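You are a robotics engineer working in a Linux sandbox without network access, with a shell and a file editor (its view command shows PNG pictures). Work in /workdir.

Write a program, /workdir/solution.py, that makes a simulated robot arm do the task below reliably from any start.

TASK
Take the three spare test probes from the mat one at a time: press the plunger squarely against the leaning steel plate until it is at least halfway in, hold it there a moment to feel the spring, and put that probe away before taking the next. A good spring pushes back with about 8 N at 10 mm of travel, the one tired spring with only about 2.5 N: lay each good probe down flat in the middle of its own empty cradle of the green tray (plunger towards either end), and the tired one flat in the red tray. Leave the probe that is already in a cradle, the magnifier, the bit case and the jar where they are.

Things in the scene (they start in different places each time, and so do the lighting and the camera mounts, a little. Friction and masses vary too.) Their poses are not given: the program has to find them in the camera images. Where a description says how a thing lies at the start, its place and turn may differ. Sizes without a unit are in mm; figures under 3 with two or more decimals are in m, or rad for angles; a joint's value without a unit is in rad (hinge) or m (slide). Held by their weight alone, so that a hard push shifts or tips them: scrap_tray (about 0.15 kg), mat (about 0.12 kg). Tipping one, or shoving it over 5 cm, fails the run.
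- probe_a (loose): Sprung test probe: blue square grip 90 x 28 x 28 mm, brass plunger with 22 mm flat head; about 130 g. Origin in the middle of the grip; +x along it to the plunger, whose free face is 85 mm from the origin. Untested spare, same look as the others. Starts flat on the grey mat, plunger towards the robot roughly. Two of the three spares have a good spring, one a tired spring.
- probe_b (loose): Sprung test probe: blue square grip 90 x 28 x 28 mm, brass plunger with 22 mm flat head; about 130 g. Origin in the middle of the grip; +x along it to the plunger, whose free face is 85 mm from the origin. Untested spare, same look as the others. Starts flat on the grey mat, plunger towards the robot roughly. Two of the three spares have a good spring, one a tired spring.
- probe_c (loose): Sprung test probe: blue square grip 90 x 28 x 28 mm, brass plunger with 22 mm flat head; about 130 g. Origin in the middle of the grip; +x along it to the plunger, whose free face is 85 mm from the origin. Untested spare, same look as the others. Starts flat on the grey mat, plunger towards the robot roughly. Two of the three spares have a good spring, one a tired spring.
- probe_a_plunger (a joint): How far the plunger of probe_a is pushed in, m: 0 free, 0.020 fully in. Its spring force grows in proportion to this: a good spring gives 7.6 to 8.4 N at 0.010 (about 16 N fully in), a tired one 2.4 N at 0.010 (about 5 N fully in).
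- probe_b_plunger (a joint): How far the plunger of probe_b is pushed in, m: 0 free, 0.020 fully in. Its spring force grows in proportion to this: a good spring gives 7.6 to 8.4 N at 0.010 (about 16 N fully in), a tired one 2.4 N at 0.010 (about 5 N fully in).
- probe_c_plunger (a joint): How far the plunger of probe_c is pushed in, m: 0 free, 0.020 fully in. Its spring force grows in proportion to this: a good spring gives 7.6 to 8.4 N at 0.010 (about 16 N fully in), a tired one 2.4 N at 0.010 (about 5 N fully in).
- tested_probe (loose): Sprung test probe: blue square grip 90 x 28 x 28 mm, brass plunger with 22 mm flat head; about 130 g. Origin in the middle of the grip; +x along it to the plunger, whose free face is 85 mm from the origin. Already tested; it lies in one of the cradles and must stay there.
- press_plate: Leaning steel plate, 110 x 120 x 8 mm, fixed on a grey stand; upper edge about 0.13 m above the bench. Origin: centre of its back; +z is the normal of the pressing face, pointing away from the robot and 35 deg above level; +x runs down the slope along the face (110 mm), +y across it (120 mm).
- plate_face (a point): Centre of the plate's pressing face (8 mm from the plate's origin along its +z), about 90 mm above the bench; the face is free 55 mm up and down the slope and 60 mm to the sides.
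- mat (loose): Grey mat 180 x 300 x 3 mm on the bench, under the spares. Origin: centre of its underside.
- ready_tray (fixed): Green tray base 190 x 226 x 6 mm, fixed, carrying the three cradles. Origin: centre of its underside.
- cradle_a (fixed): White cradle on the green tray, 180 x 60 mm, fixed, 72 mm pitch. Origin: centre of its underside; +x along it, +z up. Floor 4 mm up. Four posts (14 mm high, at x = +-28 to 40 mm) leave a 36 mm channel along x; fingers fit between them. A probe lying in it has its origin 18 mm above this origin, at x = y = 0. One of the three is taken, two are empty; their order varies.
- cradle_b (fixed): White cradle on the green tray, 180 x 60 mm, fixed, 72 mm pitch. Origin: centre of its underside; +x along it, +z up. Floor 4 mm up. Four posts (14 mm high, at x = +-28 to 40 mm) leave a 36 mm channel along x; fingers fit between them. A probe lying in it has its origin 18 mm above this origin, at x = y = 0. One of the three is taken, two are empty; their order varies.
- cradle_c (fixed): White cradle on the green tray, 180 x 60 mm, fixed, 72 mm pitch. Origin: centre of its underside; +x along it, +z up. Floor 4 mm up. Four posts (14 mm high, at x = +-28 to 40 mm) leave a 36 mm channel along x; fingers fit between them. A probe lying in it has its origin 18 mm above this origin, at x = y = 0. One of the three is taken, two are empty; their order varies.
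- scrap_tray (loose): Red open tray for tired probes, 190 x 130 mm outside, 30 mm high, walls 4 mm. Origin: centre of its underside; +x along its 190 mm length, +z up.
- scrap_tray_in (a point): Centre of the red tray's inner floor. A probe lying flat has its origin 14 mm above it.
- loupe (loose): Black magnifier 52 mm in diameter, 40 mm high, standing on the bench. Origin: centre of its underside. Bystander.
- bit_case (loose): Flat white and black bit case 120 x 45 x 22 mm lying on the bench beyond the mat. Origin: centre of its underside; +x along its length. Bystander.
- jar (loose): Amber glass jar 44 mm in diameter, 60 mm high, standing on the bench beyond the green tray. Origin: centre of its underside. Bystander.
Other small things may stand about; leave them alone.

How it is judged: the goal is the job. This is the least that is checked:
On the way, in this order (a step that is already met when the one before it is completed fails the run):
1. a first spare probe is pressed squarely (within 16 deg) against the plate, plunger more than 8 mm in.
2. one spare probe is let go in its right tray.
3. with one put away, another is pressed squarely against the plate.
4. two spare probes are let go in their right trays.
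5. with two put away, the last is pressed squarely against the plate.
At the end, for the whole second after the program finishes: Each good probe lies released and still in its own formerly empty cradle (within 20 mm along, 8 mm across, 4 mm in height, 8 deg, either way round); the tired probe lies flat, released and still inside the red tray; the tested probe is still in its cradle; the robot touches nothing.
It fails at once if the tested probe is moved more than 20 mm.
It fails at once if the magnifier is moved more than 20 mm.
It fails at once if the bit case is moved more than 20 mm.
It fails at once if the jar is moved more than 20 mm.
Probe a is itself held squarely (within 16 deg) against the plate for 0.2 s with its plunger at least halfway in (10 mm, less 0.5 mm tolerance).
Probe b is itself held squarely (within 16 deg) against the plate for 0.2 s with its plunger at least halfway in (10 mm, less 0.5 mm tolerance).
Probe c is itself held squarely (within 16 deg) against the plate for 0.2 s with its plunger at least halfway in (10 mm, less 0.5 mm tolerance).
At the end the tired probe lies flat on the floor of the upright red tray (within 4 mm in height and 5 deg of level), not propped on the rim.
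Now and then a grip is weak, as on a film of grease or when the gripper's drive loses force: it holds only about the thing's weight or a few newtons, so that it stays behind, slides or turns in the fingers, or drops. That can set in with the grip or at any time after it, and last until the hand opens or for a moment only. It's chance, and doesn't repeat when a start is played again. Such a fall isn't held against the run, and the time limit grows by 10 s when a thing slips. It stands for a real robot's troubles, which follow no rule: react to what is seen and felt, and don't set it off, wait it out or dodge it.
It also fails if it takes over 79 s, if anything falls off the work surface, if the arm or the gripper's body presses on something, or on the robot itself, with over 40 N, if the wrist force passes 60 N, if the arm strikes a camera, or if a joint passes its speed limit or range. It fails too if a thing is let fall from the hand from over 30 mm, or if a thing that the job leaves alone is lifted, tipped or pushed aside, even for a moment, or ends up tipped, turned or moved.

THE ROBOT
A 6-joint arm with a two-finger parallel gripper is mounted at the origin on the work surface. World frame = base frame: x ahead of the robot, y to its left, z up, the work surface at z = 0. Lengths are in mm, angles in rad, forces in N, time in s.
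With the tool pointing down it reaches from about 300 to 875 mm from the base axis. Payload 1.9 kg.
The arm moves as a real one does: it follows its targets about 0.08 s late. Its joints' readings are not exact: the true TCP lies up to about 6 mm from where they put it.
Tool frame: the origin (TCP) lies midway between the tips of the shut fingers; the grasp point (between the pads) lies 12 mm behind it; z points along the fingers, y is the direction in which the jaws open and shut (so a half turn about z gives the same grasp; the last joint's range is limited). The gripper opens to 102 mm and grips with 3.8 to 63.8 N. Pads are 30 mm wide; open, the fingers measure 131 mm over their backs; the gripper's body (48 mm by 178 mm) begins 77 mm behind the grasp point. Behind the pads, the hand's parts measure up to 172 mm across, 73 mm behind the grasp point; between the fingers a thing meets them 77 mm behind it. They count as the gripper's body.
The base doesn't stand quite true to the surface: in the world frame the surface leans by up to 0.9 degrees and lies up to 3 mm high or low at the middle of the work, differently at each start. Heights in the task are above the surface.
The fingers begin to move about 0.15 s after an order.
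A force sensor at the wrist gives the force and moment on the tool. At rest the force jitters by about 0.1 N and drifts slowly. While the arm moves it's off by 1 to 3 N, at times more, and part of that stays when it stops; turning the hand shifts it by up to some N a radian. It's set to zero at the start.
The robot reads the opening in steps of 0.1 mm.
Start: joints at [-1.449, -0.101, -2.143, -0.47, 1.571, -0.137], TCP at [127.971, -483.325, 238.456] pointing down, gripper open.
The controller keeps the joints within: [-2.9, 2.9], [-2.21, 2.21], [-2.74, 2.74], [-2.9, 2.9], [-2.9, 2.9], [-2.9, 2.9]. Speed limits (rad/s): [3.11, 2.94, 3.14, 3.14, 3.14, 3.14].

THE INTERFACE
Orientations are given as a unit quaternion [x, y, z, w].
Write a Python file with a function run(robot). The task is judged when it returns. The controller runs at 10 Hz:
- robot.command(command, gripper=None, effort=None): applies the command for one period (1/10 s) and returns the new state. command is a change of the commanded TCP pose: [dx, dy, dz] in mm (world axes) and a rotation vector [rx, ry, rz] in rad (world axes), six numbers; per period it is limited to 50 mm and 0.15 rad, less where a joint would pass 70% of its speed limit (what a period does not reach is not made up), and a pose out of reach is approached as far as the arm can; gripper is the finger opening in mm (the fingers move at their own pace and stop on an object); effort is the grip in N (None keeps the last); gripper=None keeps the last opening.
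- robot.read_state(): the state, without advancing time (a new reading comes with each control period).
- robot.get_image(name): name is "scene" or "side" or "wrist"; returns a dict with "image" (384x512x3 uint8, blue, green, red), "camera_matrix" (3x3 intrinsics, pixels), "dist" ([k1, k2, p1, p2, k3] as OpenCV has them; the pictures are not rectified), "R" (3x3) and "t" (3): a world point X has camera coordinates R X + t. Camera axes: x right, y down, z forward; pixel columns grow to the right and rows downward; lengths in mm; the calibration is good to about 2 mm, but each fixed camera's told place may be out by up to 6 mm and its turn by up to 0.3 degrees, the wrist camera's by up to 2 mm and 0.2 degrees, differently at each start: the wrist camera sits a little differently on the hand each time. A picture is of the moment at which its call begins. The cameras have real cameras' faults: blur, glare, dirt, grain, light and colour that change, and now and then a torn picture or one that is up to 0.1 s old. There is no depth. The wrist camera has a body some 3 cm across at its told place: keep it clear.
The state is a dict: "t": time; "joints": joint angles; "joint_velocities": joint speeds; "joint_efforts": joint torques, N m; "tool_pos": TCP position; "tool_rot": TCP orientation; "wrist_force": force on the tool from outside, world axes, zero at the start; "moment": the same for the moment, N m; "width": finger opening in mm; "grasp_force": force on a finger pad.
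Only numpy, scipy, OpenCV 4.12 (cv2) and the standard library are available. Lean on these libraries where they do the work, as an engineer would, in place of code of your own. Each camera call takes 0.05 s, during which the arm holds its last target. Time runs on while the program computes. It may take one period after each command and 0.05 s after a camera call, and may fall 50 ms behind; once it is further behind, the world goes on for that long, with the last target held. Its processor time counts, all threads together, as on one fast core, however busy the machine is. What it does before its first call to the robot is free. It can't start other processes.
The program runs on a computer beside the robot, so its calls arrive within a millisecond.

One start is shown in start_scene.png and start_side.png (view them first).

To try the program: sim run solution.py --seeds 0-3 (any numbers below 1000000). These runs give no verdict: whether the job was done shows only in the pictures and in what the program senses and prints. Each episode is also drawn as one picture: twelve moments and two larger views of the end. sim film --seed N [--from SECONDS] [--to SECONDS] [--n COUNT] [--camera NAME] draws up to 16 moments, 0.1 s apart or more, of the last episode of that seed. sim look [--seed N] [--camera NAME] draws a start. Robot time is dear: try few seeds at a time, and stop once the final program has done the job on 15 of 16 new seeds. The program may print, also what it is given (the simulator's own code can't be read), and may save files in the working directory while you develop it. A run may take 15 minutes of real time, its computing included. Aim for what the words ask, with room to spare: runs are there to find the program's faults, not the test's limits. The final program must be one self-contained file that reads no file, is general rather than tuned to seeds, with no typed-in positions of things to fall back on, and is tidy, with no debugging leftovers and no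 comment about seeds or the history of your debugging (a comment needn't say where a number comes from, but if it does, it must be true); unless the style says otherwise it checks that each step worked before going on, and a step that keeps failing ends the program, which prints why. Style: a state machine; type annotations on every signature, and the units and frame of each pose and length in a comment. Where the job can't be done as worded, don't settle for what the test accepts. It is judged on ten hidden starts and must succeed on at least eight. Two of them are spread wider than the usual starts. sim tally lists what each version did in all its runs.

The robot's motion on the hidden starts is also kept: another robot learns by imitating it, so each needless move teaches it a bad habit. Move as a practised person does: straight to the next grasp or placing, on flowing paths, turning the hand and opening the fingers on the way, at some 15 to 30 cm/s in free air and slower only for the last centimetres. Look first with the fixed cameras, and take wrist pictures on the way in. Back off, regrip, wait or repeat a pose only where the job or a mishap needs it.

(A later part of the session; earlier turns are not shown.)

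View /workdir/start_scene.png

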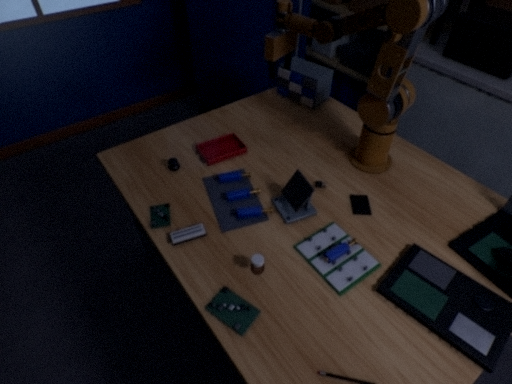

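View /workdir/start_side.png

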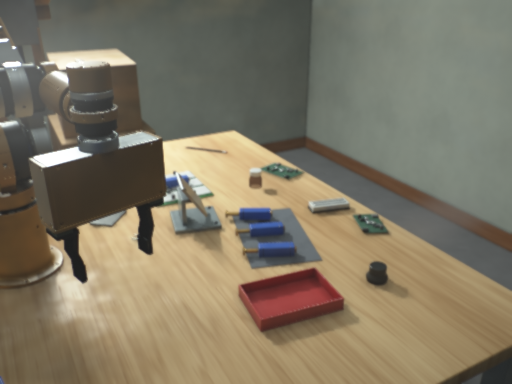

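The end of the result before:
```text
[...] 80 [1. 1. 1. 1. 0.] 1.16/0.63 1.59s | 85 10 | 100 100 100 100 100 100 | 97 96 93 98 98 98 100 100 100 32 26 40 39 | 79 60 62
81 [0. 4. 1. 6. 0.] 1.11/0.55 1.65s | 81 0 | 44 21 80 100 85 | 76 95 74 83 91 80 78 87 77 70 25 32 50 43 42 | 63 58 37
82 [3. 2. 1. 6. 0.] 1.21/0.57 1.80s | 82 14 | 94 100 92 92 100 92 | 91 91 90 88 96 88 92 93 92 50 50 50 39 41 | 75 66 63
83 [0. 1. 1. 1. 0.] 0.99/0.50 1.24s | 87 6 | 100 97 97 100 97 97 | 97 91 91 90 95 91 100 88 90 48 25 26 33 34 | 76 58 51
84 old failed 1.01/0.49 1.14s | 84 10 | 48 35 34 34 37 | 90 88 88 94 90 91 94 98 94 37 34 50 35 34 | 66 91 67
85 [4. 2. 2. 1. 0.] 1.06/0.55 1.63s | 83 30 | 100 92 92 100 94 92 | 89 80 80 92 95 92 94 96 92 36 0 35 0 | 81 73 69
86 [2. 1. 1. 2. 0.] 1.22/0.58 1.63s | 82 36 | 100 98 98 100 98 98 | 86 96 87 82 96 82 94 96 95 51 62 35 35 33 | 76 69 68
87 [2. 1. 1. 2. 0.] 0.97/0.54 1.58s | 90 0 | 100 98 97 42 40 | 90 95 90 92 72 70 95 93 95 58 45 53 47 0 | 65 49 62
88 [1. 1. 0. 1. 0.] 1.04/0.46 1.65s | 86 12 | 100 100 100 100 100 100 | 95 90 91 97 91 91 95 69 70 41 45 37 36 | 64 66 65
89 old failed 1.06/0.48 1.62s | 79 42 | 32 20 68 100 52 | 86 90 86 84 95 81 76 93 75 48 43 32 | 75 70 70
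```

```bash
cd /workdir; export OMP_NUM_THREADS=1; PYTHONPATH=dev python3 - <<'E'
from ed import Ed
e=Ed()
e.between("def bench_image(","def match_pattern(",'''def colour_map(view: View, colour: Array, height: float) -> Array:
    """How strongly each bench cell shows a colour, were it at height mm; 0 where unseen."""
    pixels = view.project(np.dstack([BENCH, np.full(BENCH.shape[:2], height)]))
    image = view.sample(view.image, pixels)
    strength = (image @ colour.astype(np.float32)) / (image @ np.ones(3, np.float32) + 0.25)
    return strength * view.sample(view.clear, pixels)


''')
e.between("def find_ready_tray(","# ---------------------------------------------------------------------------------- motion",'''def edge_directions(view: View, colour: Array) -> Array:
    """Per pixel, the cosine and sine of twice the gradient's angle; faint gradients count for less."""
    smooth = cv2.GaussianBlur(cv2.transform(np.sqrt(np.maximum(view.image, 0) + 0.02), colour), (0, 0), 1.3)
    gx, gy = (np.atleast_3d(cv2.Sobel(smooth, -1, k, 1 - k, scale=1 / 8)) for k in (1, 0))
    xx, yy, xy = (np.einsum("ijk,ijk->ij", a, b) for a, b in ((gx, gx), (gy, gy), (gx, gy)))
    return np.dstack([xx - yy, 2 * xy]) * (view.clear / (xx + yy + 0.015 ** 2))[..., None]


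def match_outline(views: Sequence[View], shape: Shape, cells: Array, yaws: Array) -> list[Pose]:
    """Rough poses where the shape's outline runs best along edges, of all cells (world xy, mm) and yaws."""
    cells = np.column_stack([cells, np.zeros(len(cells))])
    scores = np.zeros((len(yaws), len(cells)))
    for view in views:
        directions, camera = edge_directions(view, shape.colour), view.matrix @ view.rot
        origins = (cells @ camera.T + view.matrix @ view.shift).T.astype(np.float32)
        for score, yaw in zip(scores, yaws):
            index, normal = edge_samples(view, shape, make_pose(np.median(cells, 0), yaw), screened=False)
            stride = max(len(index) // 40, 1)
            outline = to_world(make_pose((0, 0, 0), yaw), shape.points[index[::stride]])
            u, v, depth = origins[:, :, None] + (camera @ outline.T).astype(np.float32)[:, None]
            seen = cv2.remap(directions, u / depth, v / depth, cv2.INTER_LINEAR)
            nx, ny = normal[::stride].T
            expected = np.column_stack([nx * nx - ny * ny, 2 * nx * ny]).astype(np.float32)
            score += seen.reshape(len(cells), -1) @ expected.ravel() / len(outline)
    poses, dbg = [], []
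    for _ in range(3):
        row, cell = np.unravel_index(scores.argmax(), scores.shape)
        dbg.append(scores.max())
        poses.append(make_pose(cells[cell], yaws[row]))
        scores[:, np.linalg.norm(cells - cells[cell], axis=1) < 40] = -1
    match_outline.dbg.append('/'.join('%.2f' % x for x in dbg))
    return poses


match_outline.dbg = []


def free_cells(others: Sequence[Thing]) -> Array:
    """Every other bench cell (world xy, mm) ahead of the robot and clear of the other things."""
    cells = BENCH[::2, ::2][IN_REACH[::2, ::2]]
    keep = np.abs(cells[:, 1]) < 1.5 * cells[:, 0]
    for other in others:
        keep &= np.linalg.norm(cells - other.pose[:2], axis=1) > 90
    return cells[keep]


def find_scrap_tray(views: Sequence[View]) -> list[Thing]:
    """Look for its outline around the reddest patch of each view."""
    cells = BENCH[::2, ::2].reshape(-1, 2)
    near = np.zeros(len(cells), bool)
    for view in views:
        red = colour_map(view, RED, 15.0)
        (patch, _), = match_pattern(red, [(0, 240, 240, -1), (0, 160, 160, 1)], np.zeros(1), 1)
        near |= np.linalg.norm(cells - patch[:2], axis=1) < 80
    return settle(views, SCRAP, match_outline(views, SCRAP, cells[near], np.radians(np.arange(-90, 90, 7.5))))


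def find_ready_tray(views: Sequence[View], others: Sequence[Thing]) -> list[Thing]:
    poses = match_outline(views[:1], READY_AFAR, free_cells(others), FACING_AWAY)
    return [Thing(READY, tray.pose, tray.spread) for tray in settle(views[:1], READY_AFAR, poses)]


def find_plate(views: Sequence[View], others: Sequence[Thing]) -> list[Thing]:
    return settle(views, PLATE, match_outline(views, PLATE, free_cells(others), FACING_AWAY)[:1])


''')
e.rep("""< 310
""","""< 310
FACING_AWAY = np.radians(np.arange(-42, 43, 7))     # rad, world: yaws tried for the plate and the cradles
""")
e.rep("""            ready, scrap = find_ready_tray(views), find_scrap_tray(views)
""","""            scrap = find_scrap_tray(views)
            ready = find_ready_tray(views, scrap)
""")
e.save()
s=open('dev/ts2.py').read()
i=s.index("    if hasattr(S.find_plate");j=s.index("    print(k,df")
s=s[:i]+"    if hasattr(S.match_outline,'dbg'): ex=' '.join(S.match_outline.dbg);S.match_outline.dbg.clear()\n"+s[j:]
open('dev/ts2.py','w').write(s)
E
python3 dev/ts2.py
```

```text
0 [4. 1. 0. 0. 0.] 1.55/0.71/0.63 0.70/0.60/0.52 1.14/0.59/0.55 0.92s | 100 97 97 100 45 97 100 97 97 | 86 62 62 | 100 97 94 100 100 100 100 80 88 19 80 32 32 35 | 68 87 66
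1 [1. 1. 1. 4. 0.] 1.68/0.74/0.69 0.66/0.55/0.54 1.18/0.63/0.56 0.93s | 100 100 100 100 100 100 100 44 100 | 87 34 34 | 74 96 74 80 61 66 80 93 77 37 41 38 57 27 | 84 42 46
2 [3. 1. 2. 1. 0.] 1.58/0.70/0.59 0.68/0.58/0.51 0.91/0.58/0.55 0.84s | 95 100 95 95 100 95 95 100 95 | 84 59 33 | 94 93 91 88 90 91 94 96 94 43 30 | 66 77 65
3 [1. 2. 9. 1. 0.] 1.69/0.86/0.65 0.66/0.58/0.54 1.21/0.55/0.52 0.89s | 100 98 98 100 50 98 100 100 100 | 88 36 25 | 94 91 90 90 60 58 94 64 64 43 87 41 | 70 58 58
4 [0. 1. 9. 1. 0.] 1.56/0.72/0.65 0.69/0.54/0.50 1.06/0.78/0.75 0.89s | 100 92 91 100 94 92 100 47 91 | 81 62 62 | 85 90 86 97 90 91 91 96 84 43 47 | 73 68 65
5 [5. 5. 3. 2. 0.] 1.43/0.78/0.74 0.68/0.57/0.50 0.91/0.59/0.52 0.91s | 100 100 100 100 98 98 100 50 98 | 84 63 62 | 90 90 88 86 85 87 95 80 80 90 79 85 29 51 28 | 71 46 48
6 [1. 1. 7. 4. 0.] 1.42/0.89/0.58 0.68/0.57/0.51 1.14/0.59/0.58 1.02s | 58 98 60 70 98 51 61 47 98 | 80 56 60 | 74 93 74 75 93 74 62 95 88 35 43 38 28 | 58 71 58
7 [0. 1. 1. 1. 0.] 1.55/0.66/0.62 0.71/0.53/0.50 0.97/0.57/0.51 0.92s | 100 100 100 100 100 100 100 50 100 | 84 60 35 | 98 100 97 95 91 91 100 100 100 | 84 83 67
8 [3. 1. 1. 1. 0.] 1.61/0.67/0.67 0.68/0.51/0.45 1.05/0.56/0.53 0.96s | 98 100 98 100 98 98 98 98 98 | 82 60 20 | 97 100 97 95 100 95 92 98 92 36 70 35 | 64 89 66
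9 [3. 1. 0. 2. 0.] 1.43/0.61/0.58 0.65/0.57/0.45 1.13/0.56/0.55 0.92s | 98 98 98 98 42 98 98 98 98 | 80 68 58 | 89 91 87 94 91 91 91 91 93 | 70 60 63
10 [3. 3. 0. 1. 0.] 1.53/0.67/0.65 0.71/0.57/0.50 1.05/0.61/0.57 1.39s | 100 100 100 100 62 100 100 100 100 | 86 63 58 | 92 93 91 86 93 86 91 95 91 27 51 25 20 32 | 72 80 69
11 [1. 2. 1. 1. 0.] 1.45/0.71/0.59 0.65/0.51/0.50 1.12/0.61/0.57 0.92s | 100 100 100 100 100 100 100 60 100 | 83 61 22 | 98 88 88 94 87 90 97 93 93 45 38 30 12 | 57 63 55
12 [0. 2. 1. 0. 0.] 1.57/0.64/0.60 0.60/0.55/0.49 1.18/0.70/0.58 0.94s | 98 100 98 98 60 100 98 100 98 | 81 60 61 | 97 93 91 100 85 87 100 95 95 50 0 0 50 45 46 | 80 56 54
13 [0. 1. 1. 2. 0.] 1.45/0.68/0.63 0.61/0.56/0.45 1.19/0.66/0.66 0.89s | 100 100 100 100 44 100 100 100 100 | 83 57 28 | 91 88 88 88 83 87 94 66 37 | 75 68 71
14 [0. 4. 2. 4. 0.] 1.38/0.80/0.67 0.73/0.58/0.55 1.14/0.67/0.57 0.93s | 72 100 75 65 67 70 70 50 100 | 87 34 64 | 75 100 86 67 88 74 87 95 85 29 33 46 29 | 54 80 56
15 [0. 5. 9. 2. 0.] 1.14/0.72/0.51 0.69/0.55/0.54 0.80/0.56/0.56 0.93s | 64 100 72 82 100 74 72 20 100 | 84 21 29 | 84 95 84 85 96 85 85 69 87 41 28 62 25 35 | 67 84 66
16 [2. 4. 4. 4. 0.] 1.43/0.80/0.61 0.76/0.71/0.54 0.88/0.52/0.52 1.23s | 71 100 65 78 45 100 68 100 70 | 85 64 62 | 83 100 85 78 98 78 66 91 77 27 32 53 29 33 | 61 78 58
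17 [1. 2. 3. 0. 0.] 1.56/0.80/0.57 0.67/0.55/0.50 1.29/0.62/0.57 0.99s | 100 100 100 100 100 100 100 44 100 | 85 35 24 | 100 100 100 94 95 95 100 74 72 43 41 41 32 | 76 57 54
18 [1. 1. 3. 0. 0.] 1.51/0.77/0.72 0.65/0.53/0.49 1.00/0.62/0.56 0.91s | 100 100 100 100 100 100 100 100 100 | 81 61 36 | 95 93 93 95 91 91 98 91 90 47 0 20 29 | 80 65 68
19 [4. 1. 1. 9. 0.] 1.55/0.85/0.62 0.66/0.65/0.49 1.20/0.64/0.63 1.36s | 98 98 98 95 77 91 97 95 95 | 57 81 40 | 87 96 87 87 98 87 92 98 92 | 76 69 38
20 [4. 0. 2. 6. 0.] 1.48/0.79/0.61 0.66/0.53/0.52 0.79/0.61/0.57 1.45s | 98 98 98 98 98 98 98 98 98 | 84 31 63 | 92 95 92 93 95 91 94 95 94 49 48 48 30 62 41 | 67 61 69
21 [0. 3. 1. 1. 0.] 1.64/0.70/0.68 0.66/0.51/0.50 1.21/0.68/0.60 1.04s | 100 100 100 100 100 100 100 45 100 | 84 61 32 | 90 93 92 86 90 85 97 93 90 41 27 | 67 67 65
22 [1. 2. 5. 4. 0.] 1.50/0.60/0.59 0.67/0.56/0.49 1.11/0.67/0.53 1.50s | 94 98 92 94 40 98 94 100 92 | 82 63 53 | 95 100 95 97 100 97 98 100 98 38 0 43 33 | 64 76 67
23 [2. 1. 6. 6. 0.] 1.31/0.76/0.53 0.65/0.51/0.45 1.18/0.62/0.60 1.13s | 92 98 91 51 100 91 92 51 98 | 81 62 43 | 87 93 89 85 91 88 83 95 87 80 41 38 30 36 | 64 81 64
24 [ 2.  3.  1. 15.  0.] 1.57/0.77/0.61 0.68/0.56/0.54 1.15/0.60/0.54 1.20s | 97 100 100 97 42 100 100 45 100 | 83 29 32 | 87 91 87 88 98 88 90 95 90 36 37 36 41 | 65 66 65
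25 [2. 2. 1. 0. 0.] 1.55/0.66/0.64 0.65/0.54/0.51 1.11/0.57/0.54 0.94s | 100 97 97 100 45 97 100 97 97 | 83 63 58 | 91 93 92 92 91 90 92 83 81 | 67 72 71
26 [3. 1. 1. 1. 0.] 1.74/0.80/0.65 0.66/0.51/0.48 1.30/0.64/0.59 1.01s | 100 100 100 100 50 100 100 48 100 | 81 63 61 | 86 93 89 87 90 88 92 95 92 | 75 77 69
27 [1. 2. 8. 1. 0.] 1.33/0.60/0.56 0.70/0.63/0.61 1.21/0.57/0.56 1.05s | 97 94 92 100 94 91 95 94 94 | 85 60 64 | 98 80 62 90 56 58 100 88 83 32 27 38 25 | 64 50 48
28 [0. 1. 0. 2. 0.] 1.71/0.71/0.68 0.63/0.51/0.50 1.23/0.59/0.58 0.95s | 100 98 98 100 52 98 100 47 98 | 84 64 60 | 94 95 90 94 90 87 90 63 63 23 48 25 | 81 58 49
29 [3. 1. 5. 4. 0.] 1.52/0.69/0.66 0.70/0.51/0.50 0.82/0.57/0.52 0.95s | 100 100 98 100 47 98 100 100 100 | 85 59 63 | 97 90 87 91 88 87 97 98 97 45 25 | 72 80 72
30 [4. 0. 1. 5. 0.] 1.62/0.64/0.62 0.69/0.47/0.47 0.95/0.59/0.56 0.98s | 100 100 100 100 45 100 100 100 100 | 85 61 33 | 94 98 92 87 95 87 86 96 85 16 74 28 | 72 57 68
31 [3. 1. 0. 2. 0.] 1.66/0.70/0.67 0.61/0.53/0.43 1.05/0.73/0.68 1.29s | 100 100 100 100 100 100 100 100 100 | 81 62 60 | 91 98 91 97 100 95 94 96 94 29 75 28 | 68 76 68
32 [2. 3. 6. 0. 0.] 1.61/0.83/0.64 0.67/0.47/0.46 1.09/0.61/0.59 1.13s | 100 95 95 100 50 97 100 95 95 | 83 29 61 | 92 91 91 95 93 91 98 95 93 46 0 50 35 35 | 72 56 44
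33 [0. 2. 2. 1. 0.] 1.63/0.71/0.63 0.69/0.56/0.51 1.22/0.59/0.57 1.33s | 100 100 100 98 100 98 100 50 100 | 81 60 28 | 100 100 100 100 92 92 98 79 80 37 41 32 87 31 | 73 69 70
34 [2. 0. 1. 3. 0.] 1.52/0.69/0.61 0.65/0.50/0.49 1.02/0.61/0.58 1.34s | 100 97 97 100 48 97 100 45 97 | 82 55 62 | 98 96 98 97 100 97 94 98 94 37 35 44 34 | 66 63 66
35 [ 9.  1.  1. 17.  0.] 1.13/0.48/0.40 0.68/0.50/0.49 0.94/0.48/0.47 1.12s | 100 81 81 41 40 38 37 | 88 66 67 | 91 50 46 94 77 79 95 53 56 | 74 70 65
36 [6. 2. 2. 1. 0.] 1.48/0.66/0.65 0.65/0.54/0.51 1.00/0.63/0.54 1.28s | 100 90 92 100 91 90 100 95 92 | 85 57 35 | 91 81 80 97 91 91 89 93 89 45 30 44 32 | 71 79 71
37 [1. 1. 1. 0. 0.] 1.70/0.71/0.64 0.70/0.59/0.49 1.25/0.71/0.61 1.29s | 100 100 100 100 54 100 100 48 100 | 85 66 60 | 98 87 93 100 96 96 100 96 95 40 54 39 39 33 | 66 57 56
38 [0. 2. 1. 1. 0.] 1.53/0.77/0.65 0.68/0.53/0.52 1.10/0.51/0.51 1.23s | 100 100 100 100 48 100 100 64 100 | 87 66 63 | 97 100 97 98 100 98 94 100 94 41 22 | 86 60 60
39 [2. 2. 5. 6. 0.] 1.56/0.75/0.71 0.68/0.55/0.55 1.26/0.60/0.59 1.22s | 94 100 92 94 100 94 90 100 90 | 84 61 30 | 81 86 78 74 98 70 87 93 85 38 90 41 34 51 14 | 67 59 50
40 old failed 1.66/0.75/0.65 0.65/0.47/0.45 1.22/0.57/0.56 1.29s | 100 100 100 98 50 100 100 100 100 | 84 61 63 | 96 100 95 98 100 100 95 100 95 49 52 44 48 24 19 | 62 63 62
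41 [0. 1. 2. 3. 0.] 1.65/0.88/0.61 0.64/0.51/0.46 1.29/0.65/0.61 1.30s | 100 100 100 100 51 100 100 100 100 | 83 62 32 | 91 95 91 98 100 100 94 97 95 44 40 29 45 | 70 56 55
42 [1. 1. 1. 1. 0.] 1.53/0.73/0.61 0.68/0.51/0.50 1.19/0.64/0.55 1.22s | 100 100 100 100 100 100 100 48 100 | 86 30 63 | 95 91 90 98 96 96 100 100 100 49 0 0 34 40 | 66 68 66
43 [1. 1. 5. 1. 0.] 1.31/0.88/0.55 0.73/0.55/0.54 0.87/0.57/0.51 1.35s | 100 100 100 100 100 100 100 47 100 | 82 63 58 | 94 90 90 95 87 85 89 95 90 23 51 29 56 36 35 | 77 65 82
44 [0. 2. 0. 3. 0.] 1.66/0.70/0.69 0.65/0.57/0.51 1.37/0.64/0.62 1.23s | 100 98 100 100 44 100 100 100 100 | 83 37 33 | 98 100 98 100 100 100 98 100 98 35 33 39 19 | 80 55 68
45 [2. 2. 7. 1. 0.] 1.48/0.57/0.50 0.72/0.59/0.54 1.13/0.58/0.55 1.16s | 98 100 98 98 47 100 100 45 100 | 86 64 62 | 95 91 91 89 54 53 87 63 63 38 0 | 70 55 58
46 [ 2.  0. 11.  4.  0.] 1.04/0.58/0.58 0.67/0.58/0.53 1.01/0.68/0.62 1.18s | 100 98 98 100 55 98 100 98 100 | 81 56 63 | 100 100 100 95 100 97 94 100 94 51 30 33 39 31 | 71 55 34
47 [ 6.  3. 25.  2.  0.] 0.84/0.51/0.49 0.73/0.60/0.48 1.06/0.57/0.56 1.22s | 94 85 85 97 84 85 54 84 94 | 81 62 60 | 81 48 58 80 53 54 81 57 57 72 37 38 56 0 0 | 61 47 48
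48 [5. 1. 1. 2. 0.] 1.58/0.83/0.61 0.67/0.48/0.45 1.01/0.63/0.58 1.32s | 100 100 98 100 45 98 100 98 97 | 81 60 18 | 97 77 76 100 79 79 90 95 91 40 79 40 49 37 40 | 72 81 75
49 old failed 1.62/0.79/0.70 0.67/0.52/0.47 1.23/0.59/0.50 1.32s | 100 98 98 100 98 98 100 50 98 | 83 61 33 | 87 91 87 98 95 95 91 91 89 | 61 68 56
50 [2. 2. 3. 1. 0.] 1.68/0.79/0.76 0.70/0.56/0.56 1.11/0.56/0.52 1.26s | 95 100 95 95 100 95 95 100 95 | 81 33 24 | 98 100 98 98 93 91 93 98 93 42 76 41 54 0 0 | 62 81 59
51 [1. 1. 2. 1. 0.] 1.69/0.75/0.64 0.67/0.54/0.53 1.03/0.54/0.52 1.25s | 100 98 98 100 47 98 100 47 98 | 80 57 59 | 92 90 95 89 93 89 86 95 83 37 28 | 79 62 66
52 [ 2. 71.  1.  1. 99.] 1.53/0.67/0.58 0.65/0.48/0.45 0.93/0.58/0.51 1.25s | 100 100 98 100 57 98 100 45 98 | 83 63 60 | 95 74 75 97 70 69 95 95 95 40 27 47 33 | 77 56 58
53 [4. 3. 2. 4. 0.] 1.46/0.83/0.61 0.68/0.57/0.54 0.94/0.57/0.57 1.39s | 100 100 100 100 100 100 100 54 100 | 82 63 35 | 92 95 92 92 96 92 97 75 74 43 83 28 32 50 21 | 72 66 64
54 [0. 1. 6. 0. 0.] 1.28/0.86/0.50 0.71/0.50/0.46 1.05/0.67/0.52 1.37s | 100 94 94 100 95 95 100 95 94 | 89 65 63 | 97 82 82 90 88 85 98 62 70 100 61 48 97 83 69 | 71 62 61
55 [ 4.  1.  2. 12.  0.] 1.24/0.74/0.53 0.65/0.54/0.45 0.72/0.48/0.48 1.38s | 100 100 100 100 40 100 100 100 100 | 82 60 20 | 83 100 83 83 91 85 84 96 84 22 47 | 74 78 75
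56 old failed 1.53/0.79/0.71 0.67/0.54/0.49 1.26/0.58/0.56 1.30s | 97 100 97 100 100 100 97 100 97 | 85 64 62 | 97 88 93 100 71 71 90 70 70 47 55 58 44 50 45 | 75 87 72
57 [ 5.  1.  8. 18.  0.] 1.43/0.76/0.70 0.70/0.55/0.54 1.06/0.62/0.55 1.41s | 67 100 65 88 67 100 54 100 65 | 83 60 27 | 81 98 80 80 85 80 70 69 66 61 35 35 59 0 0 | 64 73 65
58 old failed 1.44/0.87/0.62 0.67/0.55/0.50 1.21/0.56/0.55 1.22s | 100 100 100 100 100 100 100 47 100 | 82 58 64 | 91 96 94 94 100 94 88 100 92 32 28 29 35 | 73 76 78
59 [2. 1. 3. 2. 0.] 1.44/0.86/0.49 0.69/0.53/0.50 1.02/0.62/0.55 1.28s | 100 98 98 100 98 98 100 45 98 | 83 64 63 | 86 93 86 92 95 92 97 98 97 37 51 37 | 63 78 66
60 [4. 3. 1. 1. 0.] 1.73/0.83/0.65 0.64/0.49/0.46 0.91/0.58/0.53 1.29s | 100 100 100 100 50 100 100 100 100 | 82 31 35 | 94 95 94 95 91 91 89 96 87 43 45 43 75 43 | 72 81 73
61 [0. 1. 3. 0. 0.] 1.57/0.84/0.73 0.72/0.60/0.51 1.07/0.54/0.51 1.42s | 100 100 100 100 98 98 100 50 98 | 91 66 29 | 97 93 93 97 90 87 97 90 90 43 0 25 33 | 73 67 67
62 [0. 1. 2. 1. 0.] 1.58/0.74/0.72 0.70/0.52/0.50 0.94/0.53/0.52 1.24s | 100 97 97 100 51 97 100 97 97 | 82 61 62 | 87 91 86 94 100 94 97 100 97 45 37 37 44 | 69 76 72
63 [ 2. 72.  2.  6. 99.] 1.34/0.77/0.68 0.70/0.55/0.50 1.04/0.64/0.59 1.41s | 90 100 90 68 100 74 68 45 100 | 84 31 64 | 81 96 85 72 77 79 81 96 83 29 46 54 54 38 | 69 71 68
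64 [  1.   2. 152.   8.   0.] 1.45/0.72/0.60 0.72/0.61/0.52 1.01/0.61/0.48 1.40s | 94 97 94 95 97 95 95 97 94 | 83 65 60 | 83 67 62 95 100 94 71 80 73 48 30 27 31 30 | 66 71 66
65 [1. 1. 2. 2. 0.] 1.57/0.74/0.69 0.64/0.53/0.49 1.19/0.76/0.64 1.41s | 100 100 100 100 100 100 100 52 100 | 80 61 61 | 89 93 89 74 95 72 95 95 95 58 29 34 39 26 | 76 67 67
66 [3. 1. 9. 2. 0.] 1.57/0.75/0.60 0.64/0.57/0.51 1.19/0.66/0.66 1.34s | 100 97 97 100 51 97 100 98 98 | 83 62 63 | 85 65 72 91 95 92 86 80 80 32 22 62 39 35 | 76 58 59
67 [  2.   4. 154.   9.   0.] 1.11/0.70/0.65 0.70/0.52/0.51 1.22/0.79/0.61 1.33s | 47 98 52 61 61 60 58 98 60 | 81 60 32 | 82 98 82 61 96 70 80 98 81 49 39 41 38 22 | 69 55 60
68 old failed 1.03/0.68/0.55 0.70/0.53/0.52 1.13/0.61/0.57 1.39s | 94 100 94 100 45 100 95 100 94 | 83 62 61 | 78 96 76 87 91 87 68 95 70 88 39 41 44 46 | 55 87 60
69 [3. 1. 1. 2. 0.] 1.64/0.70/0.63 0.70/0.58/0.50 1.02/0.61/0.53 1.38s | 100 100 98 100 100 98 100 98 98 | 85 62 60 | 91 93 91 91 100 91 94 98 94 28 0 | 84 77 63
70 old failed 1.02/0.62/0.47 0.73/0.57/0.54 1.10/0.58/0.57 1.29s | 65 100 72 68 100 82 62 40 40 | 76 63 66 | 86 85 87 81 41 41 77 63 51 43 37 54 44 45 | 44 57 42
71 [1. 2. 6. 5. 0.] 1.54/0.86/0.68 0.64/0.56/0.53 1.16/0.65/0.60 1.31s | 98 100 98 98 100 98 100 100 100 | 81 33 60 | 97 95 95 95 100 95 86 98 90 43 51 34 | 85 67 67
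72 [  7.   2. 170.   4.   0.] 1.51/0.73/0.73 0.74/0.55/0.51 0.88/0.63/0.62 1.31s | 82 98 85 81 98 78 62 98 78 | 83 63 62 | 81 85 83 77 90 76 83 91 83 46 39 44 46 | 72 81 67
73 [0. 2. 4. 1. 0.] 1.40/0.59/0.55 0.75/0.58/0.58 0.95/0.52/0.46 1.29s | 97 98 95 97 58 98 97 54 98 | 86 63 32 | 97 98 97 95 100 97 94 98 94 50 33 36 16 26 | 83 53 52
74 [ 1. 72.  3. 25. 99.] 1.39/0.74/0.51 0.71/0.63/0.50 1.24/0.62/0.61 1.29s | 100 98 98 100 98 98 42 40 | 86 61 64 | 89 55 57 95 85 88 86 65 62 42 0 | 69 59 59
75 old failed 1.34/0.79/0.73 0.66/0.50/0.47 1.05/0.73/0.58 1.27s | 70 98 61 65 57 98 68 47 98 | 72 59 52 | 70 100 71 91 98 92 80 100 80 46 30 44 38 | 74 64 65
76 [ 1.  5.  2. 10.  0.] 1.14/0.75/0.64 0.70/0.57/0.50 1.17/0.62/0.58 1.39s | 72 100 74 70 48 100 71 61 100 | 80 63 28 | 92 53 50 84 100 87 77 87 81 41 45 52 0 0 | 67 71 66
77 [2. 2. 1. 2. 0.] 1.51/0.70/0.67 0.66/0.56/0.55 1.06/0.61/0.52 1.39s | 100 100 100 100 57 100 100 100 100 | 82 36 62 | 97 100 97 94 54 62 97 60 62 43 44 45 36 | 75 68 73
78 [ 2. 74. 25.  5. 99.] 1.02/0.52/0.49 0.68/0.50/0.45 1.09/0.65/0.56 1.35s | 67 92 71 70 92 68 74 37 92 | 81 58 62 | 84 98 83 87 88 88 81 90 81 27 25 51 22 20 | 55 68 56
79 [1. 1. 0. 2. 0.] 1.66/0.86/0.66 0.68/0.54/0.53 1.22/0.60/0.58 1.33s | 71 100 74 71 100 70 71 100 71 | 84 63 33 | 68 98 71 78 87 83 77 75 70 32 34 37 20 | 72 78 73
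80 [0. 2. 1. 1. 0.] 1.54/0.68/0.57 0.72/0.63/0.54 1.19/0.64/0.61 1.57s | 100 100 100 100 100 100 100 45 100 | 84 64 36 | 97 96 93 98 98 98 100 100 100 32 26 40 39 | 77 70 62
81 [0. 2. 3. 6. 0.] 1.58/0.79/0.64 0.69/0.59/0.54 1.09/0.54/0.53 1.61s | 80 100 85 80 100 82 81 45 100 | 81 61 57 | 76 95 74 83 91 80 78 87 77 70 25 32 50 43 42 | 63 58 37
82 [3. 2. 3. 6. 0.] 1.57/0.79/0.69 0.69/0.51/0.51 1.24/0.63/0.57 1.29s | 94 100 92 92 100 92 94 100 92 | 82 26 60 | 91 91 90 88 96 88 92 93 92 50 50 50 39 41 | 75 66 63
83 [0. 1. 1. 1. 0.] 1.74/0.71/0.70 0.67/0.58/0.48 1.03/0.52/0.52 1.32s | 100 97 97 100 48 97 100 48 97 | 87 66 26 | 97 91 91 90 95 91 100 88 90 48 25 26 33 34 | 76 58 51
84 old failed 1.45/0.82/0.73 0.72/0.52/0.52 0.97/0.60/0.55 1.13s | 97 95 97 98 97 97 100 97 97 | 84 63 59 | 90 88 88 94 90 91 94 98 94 37 34 50 35 34 | 66 91 67
85 [3. 2. 5. 1. 0.] 1.32/0.96/0.50 0.71/0.51/0.46 1.08/0.64/0.48 1.38s | 100 94 94 100 92 92 100 45 92 | 83 60 63 | 89 80 80 92 95 92 94 96 92 36 0 35 0 | 82 74 71
86 [1. 1. 6. 2. 0.] 1.55/0.76/0.68 0.71/0.61/0.53 1.23/0.59/0.55 1.24s | 100 98 98 100 57 98 100 100 100 | 82 55 42 | 86 96 87 82 96 82 94 96 95 51 62 35 35 33 | 76 75 70
87 [3. 1. 9. 2. 0.] 1.47/0.70/0.59 0.70/0.55/0.54 1.00/0.61/0.59 1.15s | 100 98 97 100 98 97 100 98 98 | 90 60 68 | 90 95 90 92 72 70 95 93 95 58 45 53 47 0 | 68 62 61
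88 [0. 3. 3. 1. 0.] 1.61/0.79/0.61 0.69/0.56/0.44 1.01/0.59/0.57 1.17s | 100 100 100 100 50 100 100 98 98 | 86 65 65 | 95 90 91 97 91 91 95 69 70 41 45 37 36 | 64 55 69
89 old failed 1.57/0.78/0.71 0.74/0.59/0.56 1.06/0.73/0.63 1.20s | 60 100 52 40 100 50 91 45 100 | 79 62 57 | 86 90 86 84 95 81 76 93 75 48 43 32 | 72 70 69
```

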